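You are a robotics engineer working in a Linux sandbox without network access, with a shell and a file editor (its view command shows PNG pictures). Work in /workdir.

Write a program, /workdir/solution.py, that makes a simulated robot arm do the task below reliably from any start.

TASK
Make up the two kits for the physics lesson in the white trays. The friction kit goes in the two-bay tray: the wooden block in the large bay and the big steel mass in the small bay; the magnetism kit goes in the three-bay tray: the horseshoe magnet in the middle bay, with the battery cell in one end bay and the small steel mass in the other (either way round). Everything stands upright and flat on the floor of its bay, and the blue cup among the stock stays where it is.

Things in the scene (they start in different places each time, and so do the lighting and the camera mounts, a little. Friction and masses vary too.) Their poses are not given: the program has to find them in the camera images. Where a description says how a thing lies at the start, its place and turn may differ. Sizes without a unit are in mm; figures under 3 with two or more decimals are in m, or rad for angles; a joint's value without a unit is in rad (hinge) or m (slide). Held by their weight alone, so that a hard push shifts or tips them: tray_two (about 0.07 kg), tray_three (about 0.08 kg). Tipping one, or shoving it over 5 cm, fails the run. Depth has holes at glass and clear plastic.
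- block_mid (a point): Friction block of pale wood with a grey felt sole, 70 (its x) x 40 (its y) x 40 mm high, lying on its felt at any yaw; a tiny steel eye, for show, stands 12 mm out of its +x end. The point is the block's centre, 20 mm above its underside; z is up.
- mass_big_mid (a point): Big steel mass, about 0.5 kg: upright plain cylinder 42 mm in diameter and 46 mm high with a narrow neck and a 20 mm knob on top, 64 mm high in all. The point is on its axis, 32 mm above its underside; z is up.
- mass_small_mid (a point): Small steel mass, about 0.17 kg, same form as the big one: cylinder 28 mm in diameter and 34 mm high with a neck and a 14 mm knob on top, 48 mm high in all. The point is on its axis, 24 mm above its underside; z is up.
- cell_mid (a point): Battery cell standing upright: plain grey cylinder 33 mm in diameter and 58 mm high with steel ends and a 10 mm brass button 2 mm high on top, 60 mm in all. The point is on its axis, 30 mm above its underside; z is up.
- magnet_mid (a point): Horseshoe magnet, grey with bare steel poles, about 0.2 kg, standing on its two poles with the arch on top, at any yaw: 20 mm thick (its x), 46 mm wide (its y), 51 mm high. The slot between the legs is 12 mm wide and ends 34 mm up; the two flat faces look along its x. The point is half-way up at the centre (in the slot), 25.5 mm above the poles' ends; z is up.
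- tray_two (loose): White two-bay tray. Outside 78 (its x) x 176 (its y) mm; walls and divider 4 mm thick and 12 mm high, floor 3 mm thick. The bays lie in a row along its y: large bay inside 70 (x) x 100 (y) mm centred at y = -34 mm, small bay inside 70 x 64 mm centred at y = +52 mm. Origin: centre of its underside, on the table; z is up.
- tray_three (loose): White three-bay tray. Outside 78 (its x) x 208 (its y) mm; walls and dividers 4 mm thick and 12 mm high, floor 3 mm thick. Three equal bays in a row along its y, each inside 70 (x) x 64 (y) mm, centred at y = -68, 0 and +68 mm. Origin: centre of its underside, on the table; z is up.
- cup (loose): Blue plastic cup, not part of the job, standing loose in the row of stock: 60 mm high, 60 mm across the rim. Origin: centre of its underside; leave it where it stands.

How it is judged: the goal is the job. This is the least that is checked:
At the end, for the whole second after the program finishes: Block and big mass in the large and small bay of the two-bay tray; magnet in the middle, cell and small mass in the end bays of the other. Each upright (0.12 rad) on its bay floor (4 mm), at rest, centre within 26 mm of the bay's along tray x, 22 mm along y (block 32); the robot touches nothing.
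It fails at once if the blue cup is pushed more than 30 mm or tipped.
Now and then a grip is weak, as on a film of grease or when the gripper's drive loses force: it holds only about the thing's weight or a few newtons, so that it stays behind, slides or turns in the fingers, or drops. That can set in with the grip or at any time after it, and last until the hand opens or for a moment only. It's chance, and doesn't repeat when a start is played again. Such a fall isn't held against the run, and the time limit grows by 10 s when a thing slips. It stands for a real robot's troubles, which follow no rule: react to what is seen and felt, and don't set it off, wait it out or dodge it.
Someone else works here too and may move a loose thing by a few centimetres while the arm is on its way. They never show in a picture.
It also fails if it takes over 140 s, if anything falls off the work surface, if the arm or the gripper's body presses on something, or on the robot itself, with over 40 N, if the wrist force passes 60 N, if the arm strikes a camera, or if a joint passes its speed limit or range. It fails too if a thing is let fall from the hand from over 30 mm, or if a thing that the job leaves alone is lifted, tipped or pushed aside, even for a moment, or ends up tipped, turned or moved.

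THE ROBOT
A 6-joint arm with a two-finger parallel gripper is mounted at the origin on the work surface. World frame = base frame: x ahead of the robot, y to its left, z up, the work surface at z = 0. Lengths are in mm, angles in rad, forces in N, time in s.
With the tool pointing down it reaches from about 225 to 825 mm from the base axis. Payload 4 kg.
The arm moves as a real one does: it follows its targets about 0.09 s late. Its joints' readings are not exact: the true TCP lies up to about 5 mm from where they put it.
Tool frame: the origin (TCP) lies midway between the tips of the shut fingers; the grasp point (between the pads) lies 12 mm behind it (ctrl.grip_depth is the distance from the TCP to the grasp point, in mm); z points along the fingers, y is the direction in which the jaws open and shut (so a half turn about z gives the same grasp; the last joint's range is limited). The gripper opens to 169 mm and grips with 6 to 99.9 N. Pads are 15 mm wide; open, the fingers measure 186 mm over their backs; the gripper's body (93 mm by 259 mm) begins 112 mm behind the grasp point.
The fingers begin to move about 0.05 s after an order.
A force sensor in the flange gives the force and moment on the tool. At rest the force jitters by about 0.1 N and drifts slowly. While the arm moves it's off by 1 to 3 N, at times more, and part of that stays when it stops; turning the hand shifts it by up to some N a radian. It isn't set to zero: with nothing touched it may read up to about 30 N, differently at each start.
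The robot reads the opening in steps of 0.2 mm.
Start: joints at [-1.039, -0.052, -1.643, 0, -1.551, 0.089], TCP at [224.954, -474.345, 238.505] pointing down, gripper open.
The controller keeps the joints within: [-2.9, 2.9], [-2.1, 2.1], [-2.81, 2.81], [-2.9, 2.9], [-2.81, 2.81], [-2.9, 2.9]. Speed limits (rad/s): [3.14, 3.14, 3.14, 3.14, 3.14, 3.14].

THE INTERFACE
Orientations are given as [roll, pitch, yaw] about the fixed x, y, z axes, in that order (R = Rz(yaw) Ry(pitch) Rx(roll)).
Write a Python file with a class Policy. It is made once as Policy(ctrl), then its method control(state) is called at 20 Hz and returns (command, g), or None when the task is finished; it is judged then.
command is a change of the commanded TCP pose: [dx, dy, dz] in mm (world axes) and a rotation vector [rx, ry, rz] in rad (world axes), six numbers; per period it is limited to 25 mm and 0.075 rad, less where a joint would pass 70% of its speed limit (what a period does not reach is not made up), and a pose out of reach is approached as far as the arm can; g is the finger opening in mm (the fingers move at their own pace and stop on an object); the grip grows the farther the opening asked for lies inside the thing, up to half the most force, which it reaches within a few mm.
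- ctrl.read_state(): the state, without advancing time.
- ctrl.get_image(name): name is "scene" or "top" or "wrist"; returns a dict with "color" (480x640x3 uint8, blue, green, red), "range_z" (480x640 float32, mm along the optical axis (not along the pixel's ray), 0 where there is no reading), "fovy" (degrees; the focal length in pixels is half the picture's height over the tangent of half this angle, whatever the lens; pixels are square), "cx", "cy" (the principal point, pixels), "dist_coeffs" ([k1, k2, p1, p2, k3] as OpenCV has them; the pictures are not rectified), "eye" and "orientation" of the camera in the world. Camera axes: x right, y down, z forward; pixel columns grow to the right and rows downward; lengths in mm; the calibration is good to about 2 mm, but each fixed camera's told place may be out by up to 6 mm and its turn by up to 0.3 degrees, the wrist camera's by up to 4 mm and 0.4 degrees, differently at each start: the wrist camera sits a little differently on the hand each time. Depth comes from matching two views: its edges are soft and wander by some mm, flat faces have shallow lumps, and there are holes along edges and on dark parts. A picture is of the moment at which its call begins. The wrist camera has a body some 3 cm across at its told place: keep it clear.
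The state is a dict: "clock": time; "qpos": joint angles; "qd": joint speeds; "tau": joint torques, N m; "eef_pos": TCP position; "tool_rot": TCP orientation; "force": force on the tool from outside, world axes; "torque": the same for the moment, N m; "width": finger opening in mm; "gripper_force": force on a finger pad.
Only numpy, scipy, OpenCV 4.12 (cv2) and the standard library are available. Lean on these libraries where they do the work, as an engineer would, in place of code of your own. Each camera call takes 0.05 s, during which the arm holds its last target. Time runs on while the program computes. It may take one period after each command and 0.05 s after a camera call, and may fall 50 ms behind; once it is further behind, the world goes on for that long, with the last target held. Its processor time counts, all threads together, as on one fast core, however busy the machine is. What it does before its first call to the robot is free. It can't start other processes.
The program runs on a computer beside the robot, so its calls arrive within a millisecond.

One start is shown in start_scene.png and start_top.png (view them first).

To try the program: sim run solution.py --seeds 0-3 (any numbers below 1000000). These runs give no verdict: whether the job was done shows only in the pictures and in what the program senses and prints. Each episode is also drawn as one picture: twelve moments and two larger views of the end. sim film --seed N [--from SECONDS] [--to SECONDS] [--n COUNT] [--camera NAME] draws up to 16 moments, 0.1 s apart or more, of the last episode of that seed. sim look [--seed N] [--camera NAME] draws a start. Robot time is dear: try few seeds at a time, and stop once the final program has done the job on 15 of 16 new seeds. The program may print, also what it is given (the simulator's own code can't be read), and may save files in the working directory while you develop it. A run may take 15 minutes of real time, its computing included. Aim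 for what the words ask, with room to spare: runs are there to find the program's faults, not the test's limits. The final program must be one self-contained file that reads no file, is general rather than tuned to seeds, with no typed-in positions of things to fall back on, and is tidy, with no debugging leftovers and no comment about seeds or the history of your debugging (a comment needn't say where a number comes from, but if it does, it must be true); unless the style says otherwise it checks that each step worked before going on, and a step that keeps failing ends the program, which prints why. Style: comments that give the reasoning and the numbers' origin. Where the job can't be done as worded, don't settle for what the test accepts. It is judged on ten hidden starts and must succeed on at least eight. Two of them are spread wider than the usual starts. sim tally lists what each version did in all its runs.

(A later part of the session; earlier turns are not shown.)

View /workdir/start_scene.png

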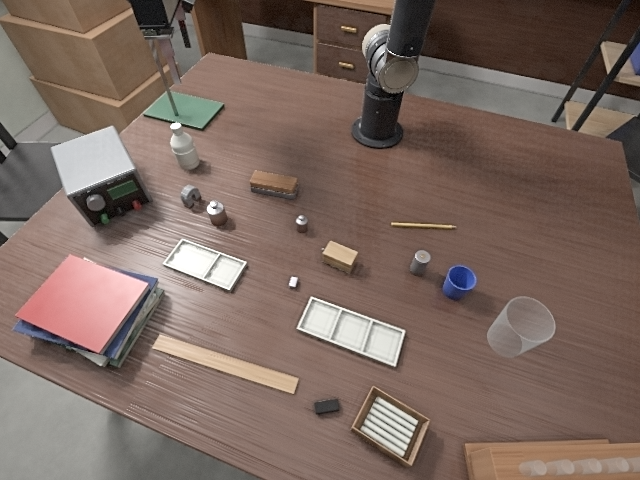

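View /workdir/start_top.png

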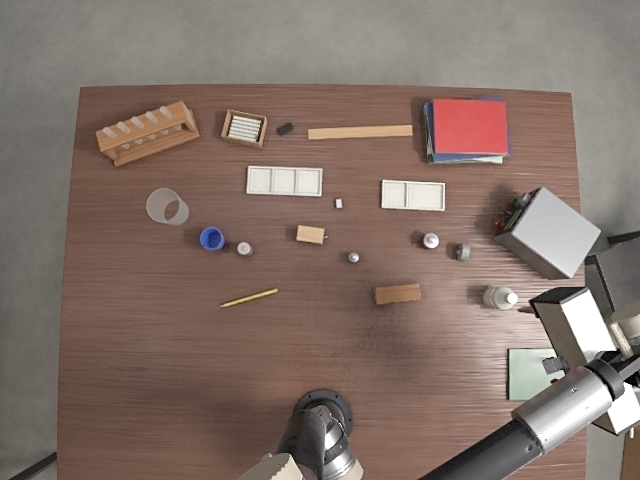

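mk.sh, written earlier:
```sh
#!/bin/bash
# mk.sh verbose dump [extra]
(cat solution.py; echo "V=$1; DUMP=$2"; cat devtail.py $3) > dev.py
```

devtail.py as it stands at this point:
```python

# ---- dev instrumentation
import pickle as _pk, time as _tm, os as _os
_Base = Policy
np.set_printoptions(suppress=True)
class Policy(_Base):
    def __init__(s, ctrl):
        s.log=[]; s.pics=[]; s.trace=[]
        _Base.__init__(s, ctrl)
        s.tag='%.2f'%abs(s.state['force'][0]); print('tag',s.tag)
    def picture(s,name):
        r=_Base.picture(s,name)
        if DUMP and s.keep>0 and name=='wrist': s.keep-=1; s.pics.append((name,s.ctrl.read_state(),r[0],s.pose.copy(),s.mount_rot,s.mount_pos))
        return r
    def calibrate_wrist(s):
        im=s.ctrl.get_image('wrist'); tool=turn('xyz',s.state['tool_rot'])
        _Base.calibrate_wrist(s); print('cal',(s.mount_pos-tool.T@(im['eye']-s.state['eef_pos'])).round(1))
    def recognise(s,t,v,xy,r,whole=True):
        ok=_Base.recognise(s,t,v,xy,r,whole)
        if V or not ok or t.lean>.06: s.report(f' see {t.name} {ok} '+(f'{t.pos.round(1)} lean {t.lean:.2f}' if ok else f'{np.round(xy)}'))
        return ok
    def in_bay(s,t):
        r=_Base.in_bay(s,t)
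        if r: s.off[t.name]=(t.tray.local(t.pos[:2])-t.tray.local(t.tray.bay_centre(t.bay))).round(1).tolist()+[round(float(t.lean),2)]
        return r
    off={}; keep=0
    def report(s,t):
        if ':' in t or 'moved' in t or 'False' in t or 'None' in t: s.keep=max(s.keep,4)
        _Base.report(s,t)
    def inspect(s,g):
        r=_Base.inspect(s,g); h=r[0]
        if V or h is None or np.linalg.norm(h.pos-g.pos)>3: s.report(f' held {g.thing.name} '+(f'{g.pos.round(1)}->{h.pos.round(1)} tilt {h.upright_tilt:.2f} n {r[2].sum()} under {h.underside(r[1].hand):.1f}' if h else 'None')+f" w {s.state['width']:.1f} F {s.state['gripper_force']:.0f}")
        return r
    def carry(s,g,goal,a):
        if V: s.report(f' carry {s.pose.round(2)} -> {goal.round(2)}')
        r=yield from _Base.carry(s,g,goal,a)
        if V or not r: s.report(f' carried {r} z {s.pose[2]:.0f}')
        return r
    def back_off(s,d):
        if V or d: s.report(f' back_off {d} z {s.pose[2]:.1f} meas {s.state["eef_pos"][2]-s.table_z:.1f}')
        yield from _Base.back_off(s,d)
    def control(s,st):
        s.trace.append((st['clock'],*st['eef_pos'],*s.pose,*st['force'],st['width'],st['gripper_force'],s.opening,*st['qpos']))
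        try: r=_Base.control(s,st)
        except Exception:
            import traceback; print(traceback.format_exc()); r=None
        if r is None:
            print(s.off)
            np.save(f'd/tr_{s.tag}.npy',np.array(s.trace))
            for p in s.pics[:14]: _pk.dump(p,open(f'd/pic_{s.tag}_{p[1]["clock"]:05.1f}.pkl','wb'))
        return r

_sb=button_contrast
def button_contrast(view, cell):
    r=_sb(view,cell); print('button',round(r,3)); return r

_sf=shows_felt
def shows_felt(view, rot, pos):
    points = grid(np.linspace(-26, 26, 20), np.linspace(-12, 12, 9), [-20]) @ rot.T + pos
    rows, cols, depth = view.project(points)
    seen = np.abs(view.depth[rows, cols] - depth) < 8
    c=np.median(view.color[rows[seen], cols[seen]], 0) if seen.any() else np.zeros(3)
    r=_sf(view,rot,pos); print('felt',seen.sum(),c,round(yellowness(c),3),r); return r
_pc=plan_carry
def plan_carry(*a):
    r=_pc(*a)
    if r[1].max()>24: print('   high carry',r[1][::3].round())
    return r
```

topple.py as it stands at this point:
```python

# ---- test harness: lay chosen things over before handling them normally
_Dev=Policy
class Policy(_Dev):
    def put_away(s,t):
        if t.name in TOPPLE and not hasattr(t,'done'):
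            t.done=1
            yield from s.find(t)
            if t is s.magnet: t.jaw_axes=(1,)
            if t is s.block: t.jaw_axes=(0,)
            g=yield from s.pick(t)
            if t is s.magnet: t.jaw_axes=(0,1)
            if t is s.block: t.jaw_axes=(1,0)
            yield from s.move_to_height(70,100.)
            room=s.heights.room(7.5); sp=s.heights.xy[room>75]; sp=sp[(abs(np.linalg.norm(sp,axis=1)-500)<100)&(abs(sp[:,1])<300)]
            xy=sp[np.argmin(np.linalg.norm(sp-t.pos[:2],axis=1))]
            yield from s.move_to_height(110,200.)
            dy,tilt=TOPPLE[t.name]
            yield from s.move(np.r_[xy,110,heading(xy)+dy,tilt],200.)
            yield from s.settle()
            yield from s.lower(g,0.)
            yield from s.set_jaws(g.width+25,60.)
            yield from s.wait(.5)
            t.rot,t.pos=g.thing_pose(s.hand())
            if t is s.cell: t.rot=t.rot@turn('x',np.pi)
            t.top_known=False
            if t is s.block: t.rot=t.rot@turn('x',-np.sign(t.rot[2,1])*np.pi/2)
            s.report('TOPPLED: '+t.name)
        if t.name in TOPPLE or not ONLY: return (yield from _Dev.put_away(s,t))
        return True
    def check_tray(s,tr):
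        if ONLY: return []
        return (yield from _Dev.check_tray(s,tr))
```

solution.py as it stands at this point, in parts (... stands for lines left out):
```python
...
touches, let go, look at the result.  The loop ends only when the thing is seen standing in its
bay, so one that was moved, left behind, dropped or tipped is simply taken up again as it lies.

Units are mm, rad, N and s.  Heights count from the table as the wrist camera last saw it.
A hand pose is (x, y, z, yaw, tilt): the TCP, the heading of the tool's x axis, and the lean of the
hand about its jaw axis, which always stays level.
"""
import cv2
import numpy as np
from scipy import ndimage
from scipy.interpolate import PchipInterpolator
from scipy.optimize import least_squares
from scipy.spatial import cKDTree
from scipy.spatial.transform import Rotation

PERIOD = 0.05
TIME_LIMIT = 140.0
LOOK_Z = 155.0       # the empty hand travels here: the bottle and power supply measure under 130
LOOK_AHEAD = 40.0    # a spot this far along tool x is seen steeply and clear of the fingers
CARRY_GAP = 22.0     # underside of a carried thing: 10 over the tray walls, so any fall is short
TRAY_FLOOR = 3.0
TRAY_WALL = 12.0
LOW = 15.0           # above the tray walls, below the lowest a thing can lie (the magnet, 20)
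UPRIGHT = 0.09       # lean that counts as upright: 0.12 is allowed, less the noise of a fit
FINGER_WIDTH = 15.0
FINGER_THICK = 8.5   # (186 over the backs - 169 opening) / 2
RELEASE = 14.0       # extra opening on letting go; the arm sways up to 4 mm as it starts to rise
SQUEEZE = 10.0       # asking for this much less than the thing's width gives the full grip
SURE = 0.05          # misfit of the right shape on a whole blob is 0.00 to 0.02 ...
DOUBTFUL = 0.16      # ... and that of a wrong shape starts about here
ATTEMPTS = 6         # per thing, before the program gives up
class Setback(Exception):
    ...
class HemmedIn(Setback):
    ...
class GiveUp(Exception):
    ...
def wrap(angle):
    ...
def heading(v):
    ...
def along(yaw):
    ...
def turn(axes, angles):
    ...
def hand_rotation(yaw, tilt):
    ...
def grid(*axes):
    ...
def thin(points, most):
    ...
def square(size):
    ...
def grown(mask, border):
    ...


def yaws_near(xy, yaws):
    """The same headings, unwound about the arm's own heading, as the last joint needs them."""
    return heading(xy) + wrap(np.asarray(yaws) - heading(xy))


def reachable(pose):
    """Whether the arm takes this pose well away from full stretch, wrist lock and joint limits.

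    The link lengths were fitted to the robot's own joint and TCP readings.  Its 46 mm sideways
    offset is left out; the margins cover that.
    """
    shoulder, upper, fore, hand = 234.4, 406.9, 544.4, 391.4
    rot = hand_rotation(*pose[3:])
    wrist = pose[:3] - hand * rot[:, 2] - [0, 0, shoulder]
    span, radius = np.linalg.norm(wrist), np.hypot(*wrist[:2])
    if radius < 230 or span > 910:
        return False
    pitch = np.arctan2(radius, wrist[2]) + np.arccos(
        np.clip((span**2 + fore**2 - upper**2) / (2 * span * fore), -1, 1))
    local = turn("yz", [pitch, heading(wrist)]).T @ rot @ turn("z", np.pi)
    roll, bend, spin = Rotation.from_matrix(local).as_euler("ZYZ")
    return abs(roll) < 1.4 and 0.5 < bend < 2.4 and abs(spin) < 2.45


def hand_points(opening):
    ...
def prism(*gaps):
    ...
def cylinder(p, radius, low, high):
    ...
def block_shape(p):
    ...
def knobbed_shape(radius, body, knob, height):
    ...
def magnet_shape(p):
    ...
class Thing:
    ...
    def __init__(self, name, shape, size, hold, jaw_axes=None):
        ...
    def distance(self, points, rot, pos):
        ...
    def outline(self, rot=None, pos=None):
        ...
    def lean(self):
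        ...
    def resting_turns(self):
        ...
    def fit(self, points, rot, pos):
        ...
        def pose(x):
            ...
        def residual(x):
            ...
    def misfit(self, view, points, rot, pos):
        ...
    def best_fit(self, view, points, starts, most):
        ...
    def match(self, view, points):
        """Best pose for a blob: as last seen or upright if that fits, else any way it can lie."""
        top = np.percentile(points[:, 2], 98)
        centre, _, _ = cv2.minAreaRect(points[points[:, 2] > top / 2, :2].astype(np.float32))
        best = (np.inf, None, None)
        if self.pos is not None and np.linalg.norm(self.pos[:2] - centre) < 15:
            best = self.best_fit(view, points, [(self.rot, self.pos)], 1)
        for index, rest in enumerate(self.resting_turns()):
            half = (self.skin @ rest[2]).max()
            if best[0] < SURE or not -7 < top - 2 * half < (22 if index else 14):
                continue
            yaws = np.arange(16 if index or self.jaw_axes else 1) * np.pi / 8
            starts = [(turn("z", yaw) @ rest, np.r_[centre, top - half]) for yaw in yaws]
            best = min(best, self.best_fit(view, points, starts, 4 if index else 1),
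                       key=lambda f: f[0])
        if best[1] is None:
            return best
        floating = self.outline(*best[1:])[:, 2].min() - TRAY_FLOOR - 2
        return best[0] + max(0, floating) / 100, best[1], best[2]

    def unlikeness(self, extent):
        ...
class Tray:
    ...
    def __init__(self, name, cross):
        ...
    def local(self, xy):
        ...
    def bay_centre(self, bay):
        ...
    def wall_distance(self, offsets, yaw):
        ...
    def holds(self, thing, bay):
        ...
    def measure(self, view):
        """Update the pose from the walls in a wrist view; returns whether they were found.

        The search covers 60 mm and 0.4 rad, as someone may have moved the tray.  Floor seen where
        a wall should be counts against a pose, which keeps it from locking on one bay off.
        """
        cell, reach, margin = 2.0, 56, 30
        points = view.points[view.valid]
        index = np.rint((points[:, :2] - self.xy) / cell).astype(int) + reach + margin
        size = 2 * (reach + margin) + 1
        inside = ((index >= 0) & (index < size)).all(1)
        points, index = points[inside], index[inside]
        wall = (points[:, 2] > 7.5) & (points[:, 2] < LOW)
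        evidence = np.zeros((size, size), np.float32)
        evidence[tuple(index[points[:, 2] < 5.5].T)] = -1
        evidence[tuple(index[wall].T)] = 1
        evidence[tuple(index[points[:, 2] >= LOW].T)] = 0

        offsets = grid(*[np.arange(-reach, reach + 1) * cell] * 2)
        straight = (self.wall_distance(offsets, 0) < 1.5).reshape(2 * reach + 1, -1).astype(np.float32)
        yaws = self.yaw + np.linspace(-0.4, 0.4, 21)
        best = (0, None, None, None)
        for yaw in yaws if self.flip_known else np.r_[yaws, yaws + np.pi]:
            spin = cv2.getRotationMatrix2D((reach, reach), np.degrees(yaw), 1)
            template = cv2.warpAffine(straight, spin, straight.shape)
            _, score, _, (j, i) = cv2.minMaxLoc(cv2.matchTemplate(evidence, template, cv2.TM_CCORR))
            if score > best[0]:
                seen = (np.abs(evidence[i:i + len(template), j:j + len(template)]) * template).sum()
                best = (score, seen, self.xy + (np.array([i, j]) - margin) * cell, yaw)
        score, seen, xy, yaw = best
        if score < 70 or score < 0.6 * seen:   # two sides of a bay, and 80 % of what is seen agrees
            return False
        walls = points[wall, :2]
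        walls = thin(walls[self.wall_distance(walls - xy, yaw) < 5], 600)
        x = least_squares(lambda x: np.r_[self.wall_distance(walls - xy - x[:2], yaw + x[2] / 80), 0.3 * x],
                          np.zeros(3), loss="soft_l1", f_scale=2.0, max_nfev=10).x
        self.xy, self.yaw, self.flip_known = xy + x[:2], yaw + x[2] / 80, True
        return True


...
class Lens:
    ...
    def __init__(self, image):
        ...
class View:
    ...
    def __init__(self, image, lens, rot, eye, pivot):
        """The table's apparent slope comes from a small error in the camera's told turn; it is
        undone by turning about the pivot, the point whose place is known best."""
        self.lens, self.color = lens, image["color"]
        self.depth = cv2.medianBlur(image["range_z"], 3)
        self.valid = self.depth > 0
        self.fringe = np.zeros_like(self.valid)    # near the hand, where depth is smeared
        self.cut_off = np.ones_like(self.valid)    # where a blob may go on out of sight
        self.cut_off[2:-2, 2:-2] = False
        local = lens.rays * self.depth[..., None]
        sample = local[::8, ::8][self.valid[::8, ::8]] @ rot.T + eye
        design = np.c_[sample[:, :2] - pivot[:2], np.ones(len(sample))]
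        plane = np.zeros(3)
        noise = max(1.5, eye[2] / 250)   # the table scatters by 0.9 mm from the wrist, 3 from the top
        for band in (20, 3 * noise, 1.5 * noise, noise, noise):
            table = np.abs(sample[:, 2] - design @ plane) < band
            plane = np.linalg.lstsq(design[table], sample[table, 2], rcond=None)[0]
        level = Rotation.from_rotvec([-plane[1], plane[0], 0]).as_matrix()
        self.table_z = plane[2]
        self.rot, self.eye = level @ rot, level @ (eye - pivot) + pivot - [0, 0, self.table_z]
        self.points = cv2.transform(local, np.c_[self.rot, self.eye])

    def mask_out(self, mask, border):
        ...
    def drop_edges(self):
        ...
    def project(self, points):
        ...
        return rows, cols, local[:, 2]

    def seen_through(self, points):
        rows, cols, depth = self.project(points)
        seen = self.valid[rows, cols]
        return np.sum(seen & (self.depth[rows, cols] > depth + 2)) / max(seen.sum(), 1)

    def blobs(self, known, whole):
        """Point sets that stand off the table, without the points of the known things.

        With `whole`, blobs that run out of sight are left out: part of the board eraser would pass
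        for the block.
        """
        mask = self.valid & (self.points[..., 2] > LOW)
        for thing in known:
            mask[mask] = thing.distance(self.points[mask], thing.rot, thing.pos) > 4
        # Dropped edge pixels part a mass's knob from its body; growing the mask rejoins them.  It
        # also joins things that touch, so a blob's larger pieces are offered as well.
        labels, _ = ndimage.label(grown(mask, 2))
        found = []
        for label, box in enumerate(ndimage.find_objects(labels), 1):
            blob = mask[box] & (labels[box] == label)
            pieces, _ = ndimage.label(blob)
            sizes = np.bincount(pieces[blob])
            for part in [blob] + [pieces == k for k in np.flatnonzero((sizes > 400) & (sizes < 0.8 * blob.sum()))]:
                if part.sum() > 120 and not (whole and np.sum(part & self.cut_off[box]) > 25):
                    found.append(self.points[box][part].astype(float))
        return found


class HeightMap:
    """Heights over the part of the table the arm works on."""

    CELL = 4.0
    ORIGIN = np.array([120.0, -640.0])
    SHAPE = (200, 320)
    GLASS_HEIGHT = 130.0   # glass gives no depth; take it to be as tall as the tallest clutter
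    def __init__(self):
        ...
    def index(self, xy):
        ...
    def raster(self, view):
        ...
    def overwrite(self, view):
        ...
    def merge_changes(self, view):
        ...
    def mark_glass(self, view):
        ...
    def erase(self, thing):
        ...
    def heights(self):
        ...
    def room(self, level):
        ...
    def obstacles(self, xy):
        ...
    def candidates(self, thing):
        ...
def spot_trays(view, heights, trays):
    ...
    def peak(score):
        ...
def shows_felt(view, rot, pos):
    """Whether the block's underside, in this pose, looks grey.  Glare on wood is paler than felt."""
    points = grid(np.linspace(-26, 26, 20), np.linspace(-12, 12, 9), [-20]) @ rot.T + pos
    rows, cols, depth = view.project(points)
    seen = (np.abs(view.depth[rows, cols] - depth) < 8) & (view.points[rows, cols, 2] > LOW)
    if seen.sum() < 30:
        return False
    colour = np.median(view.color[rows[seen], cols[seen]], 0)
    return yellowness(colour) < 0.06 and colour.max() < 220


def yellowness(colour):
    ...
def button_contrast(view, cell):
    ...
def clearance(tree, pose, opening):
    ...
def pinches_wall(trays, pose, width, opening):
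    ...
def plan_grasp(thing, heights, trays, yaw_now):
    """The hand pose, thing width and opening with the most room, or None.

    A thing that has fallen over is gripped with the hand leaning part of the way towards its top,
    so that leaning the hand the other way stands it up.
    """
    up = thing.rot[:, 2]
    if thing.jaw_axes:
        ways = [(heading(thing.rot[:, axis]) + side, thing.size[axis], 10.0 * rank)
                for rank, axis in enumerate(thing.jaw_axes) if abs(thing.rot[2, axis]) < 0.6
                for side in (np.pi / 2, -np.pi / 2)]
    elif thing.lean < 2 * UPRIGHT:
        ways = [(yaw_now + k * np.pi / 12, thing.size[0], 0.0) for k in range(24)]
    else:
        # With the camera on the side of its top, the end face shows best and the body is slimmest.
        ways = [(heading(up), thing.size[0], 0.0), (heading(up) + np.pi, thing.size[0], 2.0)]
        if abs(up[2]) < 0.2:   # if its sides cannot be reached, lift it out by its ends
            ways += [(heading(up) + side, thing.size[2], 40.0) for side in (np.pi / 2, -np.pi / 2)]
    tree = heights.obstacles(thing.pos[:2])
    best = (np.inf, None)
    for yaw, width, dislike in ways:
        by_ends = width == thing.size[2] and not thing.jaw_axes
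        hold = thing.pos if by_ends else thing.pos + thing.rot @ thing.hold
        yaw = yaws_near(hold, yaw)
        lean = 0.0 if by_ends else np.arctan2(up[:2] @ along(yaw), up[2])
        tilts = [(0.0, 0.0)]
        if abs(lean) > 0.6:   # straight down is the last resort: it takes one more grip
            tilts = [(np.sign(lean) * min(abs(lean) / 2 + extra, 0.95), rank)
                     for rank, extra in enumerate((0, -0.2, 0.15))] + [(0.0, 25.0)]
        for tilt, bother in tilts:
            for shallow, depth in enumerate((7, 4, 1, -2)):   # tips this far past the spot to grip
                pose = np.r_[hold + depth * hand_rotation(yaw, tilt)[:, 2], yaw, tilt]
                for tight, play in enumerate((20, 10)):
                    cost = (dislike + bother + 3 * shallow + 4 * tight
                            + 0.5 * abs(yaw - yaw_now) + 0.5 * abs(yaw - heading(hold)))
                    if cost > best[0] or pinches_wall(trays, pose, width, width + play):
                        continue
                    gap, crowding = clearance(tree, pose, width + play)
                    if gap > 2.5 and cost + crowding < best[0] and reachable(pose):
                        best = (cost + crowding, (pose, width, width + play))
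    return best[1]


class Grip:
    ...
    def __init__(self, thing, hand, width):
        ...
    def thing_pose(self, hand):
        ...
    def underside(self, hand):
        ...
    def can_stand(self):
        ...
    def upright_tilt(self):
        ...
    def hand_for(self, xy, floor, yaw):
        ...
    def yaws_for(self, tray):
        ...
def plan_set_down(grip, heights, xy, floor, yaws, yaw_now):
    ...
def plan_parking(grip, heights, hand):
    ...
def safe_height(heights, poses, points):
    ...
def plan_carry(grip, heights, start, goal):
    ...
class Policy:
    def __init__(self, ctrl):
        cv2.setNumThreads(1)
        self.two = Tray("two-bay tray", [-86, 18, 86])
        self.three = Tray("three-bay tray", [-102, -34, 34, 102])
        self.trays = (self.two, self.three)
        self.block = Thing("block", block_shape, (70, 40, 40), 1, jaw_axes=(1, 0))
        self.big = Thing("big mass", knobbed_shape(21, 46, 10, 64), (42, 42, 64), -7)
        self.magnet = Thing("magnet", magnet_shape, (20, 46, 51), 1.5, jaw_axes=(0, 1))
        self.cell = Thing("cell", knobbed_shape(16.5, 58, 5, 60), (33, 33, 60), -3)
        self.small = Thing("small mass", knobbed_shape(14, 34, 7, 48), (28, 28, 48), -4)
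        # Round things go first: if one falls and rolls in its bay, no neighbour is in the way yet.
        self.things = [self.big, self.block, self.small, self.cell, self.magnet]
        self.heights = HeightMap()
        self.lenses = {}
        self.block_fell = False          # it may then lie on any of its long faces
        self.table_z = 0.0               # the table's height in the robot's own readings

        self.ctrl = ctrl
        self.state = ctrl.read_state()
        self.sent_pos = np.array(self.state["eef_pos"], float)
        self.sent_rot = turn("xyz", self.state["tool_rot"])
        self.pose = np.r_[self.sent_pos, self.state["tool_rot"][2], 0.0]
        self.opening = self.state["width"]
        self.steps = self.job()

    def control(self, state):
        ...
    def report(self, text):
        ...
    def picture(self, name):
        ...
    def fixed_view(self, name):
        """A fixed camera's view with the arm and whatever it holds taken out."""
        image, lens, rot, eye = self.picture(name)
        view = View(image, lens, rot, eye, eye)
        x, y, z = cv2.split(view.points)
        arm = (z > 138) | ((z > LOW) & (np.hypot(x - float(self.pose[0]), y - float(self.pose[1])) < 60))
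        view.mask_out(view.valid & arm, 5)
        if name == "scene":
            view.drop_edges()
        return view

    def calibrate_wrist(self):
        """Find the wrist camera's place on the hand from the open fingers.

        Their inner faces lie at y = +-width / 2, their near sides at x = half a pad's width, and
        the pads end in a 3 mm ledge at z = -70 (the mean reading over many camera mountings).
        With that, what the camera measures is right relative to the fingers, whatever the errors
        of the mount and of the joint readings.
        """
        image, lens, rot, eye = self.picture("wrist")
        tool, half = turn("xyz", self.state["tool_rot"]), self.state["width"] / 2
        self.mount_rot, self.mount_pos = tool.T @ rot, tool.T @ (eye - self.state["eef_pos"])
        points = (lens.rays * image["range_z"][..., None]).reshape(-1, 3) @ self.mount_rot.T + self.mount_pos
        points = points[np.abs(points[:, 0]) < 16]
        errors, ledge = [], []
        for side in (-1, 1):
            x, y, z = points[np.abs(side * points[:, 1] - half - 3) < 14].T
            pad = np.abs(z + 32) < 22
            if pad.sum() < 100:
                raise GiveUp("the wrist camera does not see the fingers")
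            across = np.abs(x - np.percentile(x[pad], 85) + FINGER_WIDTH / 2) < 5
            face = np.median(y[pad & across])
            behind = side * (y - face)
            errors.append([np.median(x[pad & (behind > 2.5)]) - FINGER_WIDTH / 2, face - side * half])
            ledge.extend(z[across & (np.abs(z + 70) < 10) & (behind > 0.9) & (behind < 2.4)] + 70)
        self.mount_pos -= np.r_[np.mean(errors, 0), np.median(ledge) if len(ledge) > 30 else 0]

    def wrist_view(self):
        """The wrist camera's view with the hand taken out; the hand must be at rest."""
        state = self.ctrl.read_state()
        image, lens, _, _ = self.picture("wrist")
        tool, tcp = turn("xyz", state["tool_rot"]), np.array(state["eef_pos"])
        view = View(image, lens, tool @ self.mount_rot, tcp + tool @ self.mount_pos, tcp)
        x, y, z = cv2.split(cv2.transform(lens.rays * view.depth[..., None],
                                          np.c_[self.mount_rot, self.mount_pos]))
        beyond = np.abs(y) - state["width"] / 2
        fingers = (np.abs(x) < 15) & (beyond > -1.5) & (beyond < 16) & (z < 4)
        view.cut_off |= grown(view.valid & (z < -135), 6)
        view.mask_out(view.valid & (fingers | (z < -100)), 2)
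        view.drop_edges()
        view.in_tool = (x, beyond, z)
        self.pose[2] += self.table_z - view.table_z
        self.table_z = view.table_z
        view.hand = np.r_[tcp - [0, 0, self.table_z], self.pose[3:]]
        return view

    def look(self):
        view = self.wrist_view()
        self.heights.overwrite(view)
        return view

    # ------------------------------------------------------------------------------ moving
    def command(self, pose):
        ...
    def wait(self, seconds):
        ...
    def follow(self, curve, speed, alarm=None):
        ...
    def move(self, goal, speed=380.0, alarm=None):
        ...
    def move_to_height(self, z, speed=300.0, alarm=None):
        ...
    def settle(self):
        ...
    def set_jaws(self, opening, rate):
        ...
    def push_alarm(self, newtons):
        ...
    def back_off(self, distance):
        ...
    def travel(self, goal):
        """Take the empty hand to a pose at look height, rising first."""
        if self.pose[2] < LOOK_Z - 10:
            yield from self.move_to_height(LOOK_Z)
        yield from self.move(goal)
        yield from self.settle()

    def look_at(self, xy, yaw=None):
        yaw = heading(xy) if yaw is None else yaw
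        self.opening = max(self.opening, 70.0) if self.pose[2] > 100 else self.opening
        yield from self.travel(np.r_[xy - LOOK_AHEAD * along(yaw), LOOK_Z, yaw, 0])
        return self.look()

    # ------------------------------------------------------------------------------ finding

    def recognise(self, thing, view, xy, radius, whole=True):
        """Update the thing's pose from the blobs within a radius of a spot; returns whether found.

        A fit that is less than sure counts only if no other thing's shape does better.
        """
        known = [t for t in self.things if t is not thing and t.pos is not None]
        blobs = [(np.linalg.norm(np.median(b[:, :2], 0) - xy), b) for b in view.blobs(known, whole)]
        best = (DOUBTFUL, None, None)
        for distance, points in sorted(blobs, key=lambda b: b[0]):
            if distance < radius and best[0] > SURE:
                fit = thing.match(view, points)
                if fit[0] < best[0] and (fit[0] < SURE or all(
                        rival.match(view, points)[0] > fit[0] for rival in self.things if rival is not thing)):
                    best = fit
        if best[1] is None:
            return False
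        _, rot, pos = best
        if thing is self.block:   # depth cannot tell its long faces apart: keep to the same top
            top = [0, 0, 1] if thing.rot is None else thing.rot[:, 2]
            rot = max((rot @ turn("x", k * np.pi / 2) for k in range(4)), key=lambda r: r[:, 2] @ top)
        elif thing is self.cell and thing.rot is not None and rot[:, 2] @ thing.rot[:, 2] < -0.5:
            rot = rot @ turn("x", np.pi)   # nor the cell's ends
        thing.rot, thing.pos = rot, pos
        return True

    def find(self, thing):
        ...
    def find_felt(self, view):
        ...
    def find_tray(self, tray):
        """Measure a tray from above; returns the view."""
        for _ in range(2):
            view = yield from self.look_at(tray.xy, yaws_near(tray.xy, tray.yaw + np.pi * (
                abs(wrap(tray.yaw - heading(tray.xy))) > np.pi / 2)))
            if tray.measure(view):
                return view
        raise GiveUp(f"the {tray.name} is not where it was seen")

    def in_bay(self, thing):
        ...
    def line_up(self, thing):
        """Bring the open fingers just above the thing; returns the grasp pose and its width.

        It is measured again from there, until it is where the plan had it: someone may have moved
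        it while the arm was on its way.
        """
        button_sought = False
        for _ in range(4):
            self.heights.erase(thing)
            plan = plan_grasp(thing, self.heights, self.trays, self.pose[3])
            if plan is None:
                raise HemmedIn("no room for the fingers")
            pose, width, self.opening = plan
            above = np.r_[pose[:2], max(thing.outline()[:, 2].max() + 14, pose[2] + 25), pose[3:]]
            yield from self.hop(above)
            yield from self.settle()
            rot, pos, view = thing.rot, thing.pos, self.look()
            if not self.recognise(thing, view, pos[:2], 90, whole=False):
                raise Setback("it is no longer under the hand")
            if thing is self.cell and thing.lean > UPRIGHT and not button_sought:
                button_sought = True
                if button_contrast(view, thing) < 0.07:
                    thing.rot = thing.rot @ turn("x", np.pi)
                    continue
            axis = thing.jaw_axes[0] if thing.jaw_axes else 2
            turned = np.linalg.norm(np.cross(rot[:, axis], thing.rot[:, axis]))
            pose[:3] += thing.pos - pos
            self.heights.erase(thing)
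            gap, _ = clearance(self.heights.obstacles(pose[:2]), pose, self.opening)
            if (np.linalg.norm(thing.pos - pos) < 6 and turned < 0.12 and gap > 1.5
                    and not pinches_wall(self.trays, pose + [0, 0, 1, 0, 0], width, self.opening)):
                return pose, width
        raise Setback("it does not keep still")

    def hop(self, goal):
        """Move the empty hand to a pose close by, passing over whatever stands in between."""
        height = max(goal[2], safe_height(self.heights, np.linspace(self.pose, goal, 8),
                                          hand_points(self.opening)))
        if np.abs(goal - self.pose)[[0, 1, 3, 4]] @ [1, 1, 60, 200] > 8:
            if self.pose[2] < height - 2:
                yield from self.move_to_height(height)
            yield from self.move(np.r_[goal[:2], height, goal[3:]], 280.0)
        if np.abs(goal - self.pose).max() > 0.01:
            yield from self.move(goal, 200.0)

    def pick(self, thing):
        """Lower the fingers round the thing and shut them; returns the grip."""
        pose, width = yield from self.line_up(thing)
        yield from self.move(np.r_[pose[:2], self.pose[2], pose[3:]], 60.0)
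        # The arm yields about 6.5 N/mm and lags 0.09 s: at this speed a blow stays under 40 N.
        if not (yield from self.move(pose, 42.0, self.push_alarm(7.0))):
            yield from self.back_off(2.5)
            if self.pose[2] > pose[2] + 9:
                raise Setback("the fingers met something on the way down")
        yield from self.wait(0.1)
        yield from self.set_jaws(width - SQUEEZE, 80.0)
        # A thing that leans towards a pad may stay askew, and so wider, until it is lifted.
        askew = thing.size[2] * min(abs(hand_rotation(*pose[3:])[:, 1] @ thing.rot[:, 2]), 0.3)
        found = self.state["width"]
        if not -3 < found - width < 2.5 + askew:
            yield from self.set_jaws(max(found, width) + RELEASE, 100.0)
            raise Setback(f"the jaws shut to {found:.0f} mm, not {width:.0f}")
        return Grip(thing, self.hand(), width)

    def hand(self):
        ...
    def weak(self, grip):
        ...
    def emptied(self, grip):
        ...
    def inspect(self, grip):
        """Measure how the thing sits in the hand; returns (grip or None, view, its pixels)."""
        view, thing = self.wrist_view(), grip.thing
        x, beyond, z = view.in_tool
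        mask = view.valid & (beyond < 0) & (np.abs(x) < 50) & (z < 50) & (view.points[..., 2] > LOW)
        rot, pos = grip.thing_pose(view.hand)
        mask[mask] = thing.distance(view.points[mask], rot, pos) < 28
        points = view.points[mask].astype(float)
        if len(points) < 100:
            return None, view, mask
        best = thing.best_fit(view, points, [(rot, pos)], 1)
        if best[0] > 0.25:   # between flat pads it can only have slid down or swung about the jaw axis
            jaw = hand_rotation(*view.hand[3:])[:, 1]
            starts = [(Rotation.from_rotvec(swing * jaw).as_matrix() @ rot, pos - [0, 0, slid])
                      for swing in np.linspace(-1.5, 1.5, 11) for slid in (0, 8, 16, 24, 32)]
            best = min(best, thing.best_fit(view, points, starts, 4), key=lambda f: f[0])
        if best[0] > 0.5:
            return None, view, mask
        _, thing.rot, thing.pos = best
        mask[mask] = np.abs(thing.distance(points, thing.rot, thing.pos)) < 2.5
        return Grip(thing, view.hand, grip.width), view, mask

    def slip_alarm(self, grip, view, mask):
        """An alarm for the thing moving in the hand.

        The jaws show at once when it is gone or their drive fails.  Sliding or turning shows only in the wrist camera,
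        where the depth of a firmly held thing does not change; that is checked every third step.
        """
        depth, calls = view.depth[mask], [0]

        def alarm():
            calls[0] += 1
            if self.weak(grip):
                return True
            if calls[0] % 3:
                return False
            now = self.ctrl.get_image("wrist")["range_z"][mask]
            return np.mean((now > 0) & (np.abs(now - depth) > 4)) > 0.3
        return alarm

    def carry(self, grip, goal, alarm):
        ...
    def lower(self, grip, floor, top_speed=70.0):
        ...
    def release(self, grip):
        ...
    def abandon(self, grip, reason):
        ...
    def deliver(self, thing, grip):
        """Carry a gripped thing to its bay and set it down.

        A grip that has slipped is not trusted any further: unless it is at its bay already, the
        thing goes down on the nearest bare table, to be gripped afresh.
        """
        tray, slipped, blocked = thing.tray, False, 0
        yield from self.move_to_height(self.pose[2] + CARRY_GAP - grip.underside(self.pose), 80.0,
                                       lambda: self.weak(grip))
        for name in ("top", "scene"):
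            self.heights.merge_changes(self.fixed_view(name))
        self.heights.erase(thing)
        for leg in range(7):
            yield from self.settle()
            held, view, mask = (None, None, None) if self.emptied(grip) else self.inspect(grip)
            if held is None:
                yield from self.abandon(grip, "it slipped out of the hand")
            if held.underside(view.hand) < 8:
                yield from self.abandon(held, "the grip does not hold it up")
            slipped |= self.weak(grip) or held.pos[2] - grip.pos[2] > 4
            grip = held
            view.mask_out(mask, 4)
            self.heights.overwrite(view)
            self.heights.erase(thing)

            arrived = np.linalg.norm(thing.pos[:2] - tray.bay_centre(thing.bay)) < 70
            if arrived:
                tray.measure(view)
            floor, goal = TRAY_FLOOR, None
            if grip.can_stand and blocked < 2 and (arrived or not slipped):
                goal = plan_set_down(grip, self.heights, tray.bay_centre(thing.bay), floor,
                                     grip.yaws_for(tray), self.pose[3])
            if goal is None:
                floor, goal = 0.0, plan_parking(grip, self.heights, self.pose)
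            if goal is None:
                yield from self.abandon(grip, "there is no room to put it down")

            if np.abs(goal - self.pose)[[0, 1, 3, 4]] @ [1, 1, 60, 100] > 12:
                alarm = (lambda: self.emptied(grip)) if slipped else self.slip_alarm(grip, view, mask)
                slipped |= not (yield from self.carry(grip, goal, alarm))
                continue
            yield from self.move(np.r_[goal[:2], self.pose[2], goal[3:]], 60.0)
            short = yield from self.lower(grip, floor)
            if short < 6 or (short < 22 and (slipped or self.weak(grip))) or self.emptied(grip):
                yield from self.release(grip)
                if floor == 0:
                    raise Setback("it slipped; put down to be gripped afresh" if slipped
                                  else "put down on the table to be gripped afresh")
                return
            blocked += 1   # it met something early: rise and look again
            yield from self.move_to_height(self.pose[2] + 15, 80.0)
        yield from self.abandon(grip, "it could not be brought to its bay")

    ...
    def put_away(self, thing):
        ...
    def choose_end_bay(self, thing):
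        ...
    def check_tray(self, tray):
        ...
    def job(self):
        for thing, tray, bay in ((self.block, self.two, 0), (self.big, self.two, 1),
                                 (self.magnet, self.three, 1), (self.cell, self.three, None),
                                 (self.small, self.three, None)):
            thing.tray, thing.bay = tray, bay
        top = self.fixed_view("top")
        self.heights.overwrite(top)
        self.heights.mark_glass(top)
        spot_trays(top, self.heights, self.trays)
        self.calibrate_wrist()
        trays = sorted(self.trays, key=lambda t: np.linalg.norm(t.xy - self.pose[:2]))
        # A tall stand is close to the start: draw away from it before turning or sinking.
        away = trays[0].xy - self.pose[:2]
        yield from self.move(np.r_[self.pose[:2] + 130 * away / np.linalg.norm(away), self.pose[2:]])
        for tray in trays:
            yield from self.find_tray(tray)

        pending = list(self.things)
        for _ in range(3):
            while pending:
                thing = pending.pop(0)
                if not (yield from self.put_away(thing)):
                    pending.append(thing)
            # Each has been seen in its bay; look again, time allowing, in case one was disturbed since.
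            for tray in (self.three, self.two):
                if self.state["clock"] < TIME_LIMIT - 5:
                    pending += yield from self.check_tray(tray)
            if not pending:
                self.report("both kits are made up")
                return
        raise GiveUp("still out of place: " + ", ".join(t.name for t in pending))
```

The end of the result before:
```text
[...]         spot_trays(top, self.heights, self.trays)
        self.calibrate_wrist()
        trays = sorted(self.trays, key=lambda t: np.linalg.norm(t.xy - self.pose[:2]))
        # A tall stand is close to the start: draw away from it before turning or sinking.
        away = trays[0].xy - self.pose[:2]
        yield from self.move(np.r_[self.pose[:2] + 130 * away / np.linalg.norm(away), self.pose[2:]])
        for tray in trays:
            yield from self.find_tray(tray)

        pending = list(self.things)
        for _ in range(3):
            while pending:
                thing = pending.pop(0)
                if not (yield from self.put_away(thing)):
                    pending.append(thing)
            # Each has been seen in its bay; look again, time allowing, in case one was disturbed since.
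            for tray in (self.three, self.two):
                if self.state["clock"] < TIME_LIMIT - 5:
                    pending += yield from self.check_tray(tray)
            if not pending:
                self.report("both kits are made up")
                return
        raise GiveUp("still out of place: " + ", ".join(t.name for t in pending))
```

```bash
cd /workdir; python3 - <<'E'
s=open('solution.py').read()
def rep(a,b):
    global s
    assert s.count(a)==1,(s.count(a),a); s=s.replace(a,b)
def between(a,b,new):
    global s
    i=s.index(a); j=s.index(b,i); s=s[:i]+new+s[j:]
between("    def blobs(self","class HeightMap",'''
class WristView(View):
    """The wrist camera's view, with the hand taken out."""

    def __init__(self, image, lens, mount, state, yaw_tilt):
        mount_rot, mount_pos = mount
        tool, tcp = turn("xyz", state["tool_rot"]), np.array(state["eef_pos"])
        super().__init__(image, lens, tool @ mount_rot, tcp + tool @ mount_pos, tcp)
        self.hand = np.r_[tcp - [0, 0, self.table_z], yaw_tilt]
        x, y, z = cv2.split(cv2.transform(lens.rays * self.depth[..., None], np.c_[mount_rot, mount_pos]))
        beyond_pad = np.abs(y) - state["width"] / 2
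        self.between_jaws = (beyond_pad < 0) & (np.abs(x) < 50) & (z < 50)
        self.cut_off = grown(self.valid & (z < -135), 6)   # the hand's body and the picture's border
        self.cut_off[:2] = self.cut_off[:, :2] = self.cut_off[:, -2:] = True
        fingers = (np.abs(x) < 15) & (beyond_pad > -1.5) & (beyond_pad < 16) & (z < 4)
        self.mask_out(self.valid & (fingers | (z < -100)), 2)
        self.drop_edges()

    def blobs(self, known, whole):
        """Point sets that stand off the table, less the known things: (blobs, pieces of blobs).

        Dropped edge pixels part a mass's knob from its body; growing the mask rejoins them.  That
        also joins things that touch, which the pieces keep apart.  With `whole`, whatever runs out
        of sight is left out: part of the board eraser would pass for the block.
        """
        mask = self.valid & (self.points[..., 2] > LOW)
        for thing in known:
            mask[mask] = thing.distance(self.points[mask], thing.rot, thing.pos) > 4
        labels, _ = ndimage.label(grown(mask, 2))
        blobs, pieces = [], []
        for label, box in enumerate(ndimage.find_objects(labels), 1):
            blob = mask[box] & (labels[box] == label)
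            split, _ = ndimage.label(blob)
            sizes = np.bincount(split[blob])
            large = np.flatnonzero((sizes > 400) & (sizes < 0.8 * blob.sum()))
            for found, part in [(blobs, blob)] + [(pieces, split == k) for k in large]:
                if part.sum() > 120 and not (whole and np.sum(part & self.cut_off[box]) > 25):
                    found.append(self.points[box][part].astype(float))
        return blobs, pieces


''')
rep('''        self.cut_off = np.ones_like(self.valid)    # where a blob may go on out of sight
        self.cut_off[2:-2, 2:-2] = False
''','')
between("    def wrist_view(self):","    def look(self)",'''    def wrist_view(self):
        """Take a wrist view with the hand at rest, and count heights from the table it shows."""
        state = self.ctrl.read_state()
        image, lens, _, _ = self.picture("wrist")
        view = WristView(image, lens, self.mount, state, self.pose[3:])
        self.pose[2] += self.table_z - view.table_z
        self.table_z = view.table_z
        return view

''')
rep("        self.mount_rot, self.mount_pos = tool.T @ rot, tool.T @ (eye - self.state[\"eef_pos\"])","        mount_rot, mount_pos = tool.T @ rot, tool.T @ (eye - self.state[\"eef_pos\"])")
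rep("@ self.mount_rot.T + self.mount_pos","@ mount_rot.T + mount_pos")
rep("        self.mount_pos -= np.r_[np.mean(errors, 0), np.median(ledge) if len(ledge) > 30 else 0]","        self.mount = mount_rot, mount_pos - np.r_[np.mean(errors, 0), np.median(ledge) if len(ledge) > 30 else 0]")
rep("        self.lenses = {}\n","        self.lenses = {}\n        self.mount = None                # the wrist camera's turn and place in the tool frame\n")
rep('''        x, beyond, z = view.in_tool
        mask = view.valid & (beyond < 0) & (np.abs(x) < 50) & (z < 50) & (view.points[..., 2] > LOW)
''','''        mask = view.valid & view.between_jaws & (view.points[..., 2] > LOW)
''')
between("        A fit that is less than sure","        if best[1] is None:\n            return False",'''        A blob's fit that is less than sure counts only if no other thing's shape does better, and
        a mere piece of a blob counts only if its fit is sure.
        """
        rivals = [t for t in self.things if t is not thing]
        blobs, pieces = view.blobs([t for t in rivals if t.pos is not None], whole)

        def distance(points):
            return np.linalg.norm(np.median(points[:, :2], 0) - xy)

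        best = (DOUBTFUL, None, None)
        for group in (blobs, pieces):
            for points in sorted(group, key=distance):
                if best[0] < SURE or distance(points) > radius:
                    break
                fit = thing.match(view, points)
                if fit[0] < SURE or (group is blobs and fit[0] < best[0]
                                     and all(t.match(view, points)[0] > fit[0] for t in rivals)):
                    best = fit
''')
rep('''            _, score, _, (j, i) = cv2.minMaxLoc(cv2.matchTemplate(evidence, template, cv2.TM_CCORR))
''','''            _, score, _, (j, i) = cv2.minMaxLoc(cv2.matchTemplate(evidence, template, cv2.TM_CCORR) - drift)
''')
rep('''        yaws = self.yaw + np.linspace(-0.4''','''        # Where the view leaves the place open, the last known one wins.
        drift = 0.3 * np.hypot(*np.ogrid[-margin:margin + 1, -margin:margin + 1])
        yaws = self.yaw + np.linspace(-0.4''')
rep('''        """Take the empty hand to a pose at look height, rising first."""
        if self.pose[2] < LOOK_Z - 10:
            yield from self.move_to_height(LOOK_Z)
''','''        """Take the empty hand to a pose at look height, rising first."""
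        if self.pose[2] < LOOK_Z - 10:
            yield from self.move_to_height(LOOK_Z)
        self.opening = 70.0   # out of the camera's line, and close to what the next grip needs
''')
rep('''        yaw = heading(xy) if yaw is None else yaw
        self.opening = max(self.opening, 70.0) if self.pose[2] > 100 else self.opening
''','''        """Go and view a spot from above, by default with the camera on the far side of the hand."""
        yaw = heading(xy) if yaw is None else yaw
''')
rep('''            view = yield from self.look_at(tray.xy, yaws_near(tray.xy, tray.yaw + np.pi * (
                abs(wrap(tray.yaw - heading(tray.xy))) > np.pi / 2)))
''','''            # The picture's long side goes along the tray, with the smaller turn of the hand.
            yaw = heading(tray.xy) + wrap(2 * (tray.yaw - heading(tray.xy))) / 2
            view = yield from self.look_at(tray.xy, yaw)
''')
rep('''        The jaws show at once when it is gone or their drive fails.  Sliding or turning shows only in the wrist camera,
        where the depth of a firmly held thing does not change; that is checked every third step.
        """
        depth, calls = view.depth[mask], [0]

        def alarm():
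            calls[0] += 1
            if self.weak(grip):
                return True
            if calls[0] % 3:
''','''        The jaws show at once when it is gone or their drive fails.  Sliding or turning shows only
        in the wrist camera, where the depth of a firmly held thing does not change.  A picture
        holds the arm for a period, so one is taken only every third step.
        """
        depth, calls = view.depth[mask], itertools.count(1)

        def alarm():
            if self.weak(grip):
                return True
            if next(calls) % 3:
''')
rep("import cv2\n","import itertools\n\nimport cv2\n")
between("        for thing, tray, bay in ((self.block","        top = self.fixed_view(\"top\")",'''        """Survey the table, put each thing away, and check both kits."""
''')
rep('''        self.heights = HeightMap()
''','''        # Bays count along the tray's y; cell and small mass get their end bays once they are found.
        self.block.tray, self.block.bay = self.two, 0
        self.big.tray, self.big.bay = self.two, 1
        self.magnet.tray, self.magnet.bay = self.three, 1
        self.cell.tray = self.small.tray = self.three
        self.heights = HeightMap()
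''')
rep("        if np.abs(goal - self.pose)[[0, 1, 3, 4]] @ [1, 1, 60, 200] > 8:","        if sideways(self.pose, goal) > 8:")
rep("            if np.abs(goal - self.pose)[[0, 1, 3, 4]] @ [1, 1, 60, 100] > 12:","            if sideways(self.pose, goal) > 12:")
rep('''def reachable(pose):''','''def sideways(pose, other):
    """Roughly how far fingers and load move between two hand poses, height aside."""
    return np.abs(other - pose)[[0, 1, 3, 4]] @ [1, 1, 60, 120]


def reachable(pose):''')
rep("        for leg in range(7):","        for _ in range(7):   # look at the load, then either carry it on or set it down")
rep("            if short < 6 or (short < 22","            # A tray wall stops it 9 mm short.  A failing grip lets go there too, below a 30 mm fall.\n            if short < 6 or (short < 22")
rep("        arm = (z > 138) |","        # No clutter within reach is as tall as 138 mm; the fingers and their load hang lower.\n        arm = (z > 138) |")
rep("                if button_contrast(view, thing) < 0.07:","                if button_contrast(view, thing) < 0.07:   # measured: button 0.2 or more, base 0.01")
rep("    return yellowness(colour) < 0.06 and colour.max() < 220","    return yellowness(colour) < 0.05 and colour.max() < 220   # measured: felt about 0, wood from 0.08")
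open('solution.py','w').write(s)
s=open('devtail.py').read()
s=s.replace("s.mount_rot,s.mount_pos","s.mount").replace("(s.mount_pos-","(s.mount[1]-")
open('devtail.py','w').write(s)
s=open('topple.py').read().replace("t.top_known=False","s.block_fell=t is s.block");open('topple.py','w').write(s)
E
awk 'length>115{print FILENAME": "FNR}' solution.py; wc -l solution.py
./mk.sh 1 0 topple.py; echo "ONLY=1;TOPPLE={'small mass':(2.4,0.95)}" >> dev.py; sed 's/thing.size\[2\], 40.0)/thing.size[2], -40.0 if not hasattr(thing,"e") else 40.)/; s/^        return Grip(thing, self.hand(), width)/        if width==48: thing.e=1\n&/' dev.py > dev_t.py; sim run dev_t.py --seeds 30
./mk.sh 0 0 drop.py; echo "DROP={'cell':75,'magnet':58,'small mass':62}" >> dev.py; cp dev.py dev_d.py; sim run dev_d.py --seeds 7,31
```

```text
1325 solution.py
seed 30: ran (45.34 s, 0.09 s of it while the program computed)
  peaks (forces smoothed over 0.04 s; joint_speed as a share of its limit): {'wrist_N': 6.35, 'joint_speed': 0.41}
  printed:
    tag 2.71
    cal [ 1.7 -0.9 -2.2]
    [  6.2 s]  see small mass True [ 409.3 -279.2   24.6] lean 0.00
    [  7.2 s]  see small mass True [ 408.  -280.6   24.5] lean 0.00
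    [ 16.1 s]  back_off 0.0 z 18.8 meas 20.6
    [ 17.6 s] TOPPLED: small mass
    [ 20.1 s]  see small mass True [ 463.6 -261.    13.2] lean 1.58
    [ 22.3 s]  see small mass True [ 464.4 -261.3   13.3] lean 1.59
    [ 25.0 s]  held small mass [ 1.  -1.1 -6.9]->[ 1.  -0.5 -7. ] tilt 0.00 n 2460 under 22.0 w 47.4 F 50
    [ 25.0 s]  carry [ 464.4  -261.28   29.29    0.32    0.  ] -> [ 470.84 -256.02    7.15   -0.48    0.  ]
    [ 26.4 s]  carried True z 29
    [ 26.6 s]  held small mass [ 1.  -0.5 -7. ]->[ 1.  -0.5 -6.9] tilt 0.00 n 2493 under 22.9 w 47.4 F 50
    [ 28.2 s]  back_off 0.0 z 4.8 meas 6.5
    [ 29.5 s] small mass: put down on the table to be gripped afresh
    [ 31.0 s]  see small mass True [ 472.9 -256.3   13.1] lean 1.59
    [ 33.4 s]  see small mass True [ 472.1 -258.1   13.1] lean 1.58
    [ 36.1 s]  held small mass [  3.9   0.  -10.7]->[  3.5  -0.5 -10.8] tilt -0.80 n 1879 under 22.1 w 27.1 F 50
    [ 36.1 s]  carry [ 468.11 -266.17   31.41    1.12    0.8 ] -> [ 649.4  -121.95   17.31    0.97   -0.8 ]
    [ 38.9 s]  carried True z 36
    [ 39.1 s]  held small mass [  3.5  -0.5 -10.8]->[  3.3  -0.4 -10.6] tilt -0.80 n 1863 under 24.0 w 27.1 F 50
    [ 40.5 s]  back_off 0.0 z 16.5 meas 18.0
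    [ 44.0 s]  see small mass True [ 643.  -125.8   27.3] lean 0.00
    [ 44.0 s] the small mass stands in its bay
    [ 44.0 s] both kits are made up
    {'small mass': [-1.6, -0.5, 0.0]}
seed 30 drawn, picture: /workdir/pics/film_58_30.png
1 run
seed 7: ran (73.85 s, 0.2 s of it while the program computed)
  peaks (forces smoothed over 0.04 s; joint_speed as a share of its limit): {'wrist_N': 11.47, 'joint_speed': 0.67}
  printed:
    tag 3.09
    cal [ 0.3 -0.3  1.8]
    [ 12.0 s] DROP: small mass
    [ 12.1 s]  carried False z 35
    [ 12.3 s]  held small mass [  0.3  -1.2 -10.9]->[16.4  0.4 19.3] tilt 0.01 n 1839 under 2.3 w 25.4 F 0
    [ 13.7 s] small mass: the grip does not hold it up
    [ 15.1 s]  see small mass True [ 647.  -270.2   16.3] lean 1.59
    [ 16.3 s]  see small mass True [ 646.4 -270.6   16.3] lean 1.57
    [ 20.6 s]  carried False z 35
    [ 23.4 s] small mass: it slipped; put down to be gripped afresh
    [ 24.9 s]  see small mass True [ 615.3 -337.3   13.3] lean 1.58
    [ 26.3 s]  see small mass True [ 615.9 -339.7   13.6] lean 1.58
    [ 36.6 s] the small mass stands in its bay
    [ 43.7 s] DROP: cell
    [ 43.8 s]  carried False z 42
    [ 44.0 s]  held cell None w 36.1 F 0
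    [ 45.4 s] cell: it slipped out of the hand
    [ 46.9 s]  see cell True [ 575.3 -103.8   16.6] lean 1.56
    [ 48.0 s]  see cell True [ 574.8 -103.6   16.6] lean 1.57
    button -0.011
    [ 49.4 s]  see cell True [ 576.5 -103.4   16.3] lean 1.59
    [ 60.0 s] the cell stands in its bay
    [ 69.2 s] DROP: magnet
    [ 69.3 s]  carried False z 42
    [ 69.5 s]  held magnet None w 23.1 F 0
    [ 71.0 s] magnet: it slipped out of the hand
    [ 72.5 s] the magnet stands in its bay
    [ 72.5 s] both kits are made up
    {'small mass': [-0.4, -1.1, 0.0], 'cell': [-5.5, -2.0, 0.0], 'magnet': [-17.1, -4.9, 0.0]}
seed 31: ran (89.46 s, 0.21 s of it while the program computed)
  peaks (forces smoothed over 0.04 s; joint_speed as a share of its limit): {'wrist_N': 9.17, 'joint_speed': 0.42}; upsets: ['block was moved 18 mm at 2.1 s']
  printed:
    tag 11.80
    cal [-2.  -4.1 -0.6]
    [ 11.5 s] DROP: small mass
    [ 11.7 s]  carried False z 35
    [ 11.9 s]  held small mass [  1.   -0.4 -11.2]->[-1.7 -1.5  2.7] tilt 0.23 n 1603 under 5.3 w 27.1 F 49
    [ 13.5 s] small mass: the grip does not hold it up
    [ 14.9 s]  see small mass True [621.5 206.1  30.5] lean 0.50
    [ 17.7 s]  see small mass True [620.3 205.6  30.6] lean 0.52
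    [ 26.8 s] the small mass stands in its bay
    [ 34.7 s] DROP: cell
    [ 34.8 s]  carried False z 42
    [ 35.0 s]  held cell [  0.1  -0.4 -10.1]->[ 0.5  2.9 10. ] tilt 0.00 n 2495 under -2.1 w 36.1 F 0
    [ 36.4 s] cell: the grip does not hold it up
    [ 43.0 s]  carried False z 42
    [ 43.1 s]  held cell [  1.8  -0.3 -10.1]->[ 0.5 -0.8 -5.9] tilt 0.00 n 2661 under 19.6 w 32.2 F 50
    [ 48.2 s] the cell stands in its bay
    [ 55.6 s] DROP: magnet
    [ 55.8 s]  carried False z 42
    [ 56.0 s]  held magnet [ 1.1  0.8 -5.6]->[-1.  -1.6  5.9] tilt 0.13 n 2019 under 7.8 w 20.9 F 49
    [ 57.5 s] magnet: the grip does not hold it up
    [ 59.0 s]  see magnet True [642.3 121.   13.1] lean 1.57
    [ 61.7 s]  see magnet True [641.9 121.7  13.1] lean 1.57
    [ 69.1 s] magnet: put down on the table to be gripped afresh
    [ 70.7 s]  see magnet True [534.8 142.3  10. ] lean 1.57
    [ 72.2 s]  see magnet True [534.7 144.5   9.9] lean 1.57
    [ 73.0 s]  back_off 2.5 z 11.8 meas 17.7
    [ 73.3 s] magnet: the fingers met something on the way down
    [ 75.4 s]  see magnet True [536.9 142.8  10. ] lean 1.57
    [ 76.7 s]  see magnet True [534.9 144.5  10. ] lean 1.57
    [ 77.7 s]  back_off 2.5 z 6.7 meas 10.2
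       high carry [30. 49. 66. 67. 67. 67. 67. 67. 67. 67. 67.]
    [ 88.1 s] the magnet stands in its bay
    [ 88.1 s] both kits are made up
    {'small mass': [0.3, -0.4, 0.0], 'cell': [-0.3, -2.6, 0.0], 'magnet': [-1.8, -0.3, 0.0]}
seed 7 drawn, picture: /workdir/pics/film_60_7.png
seed 31 drawn, picture: /workdir/pics/film_60_31.png
2 run
```

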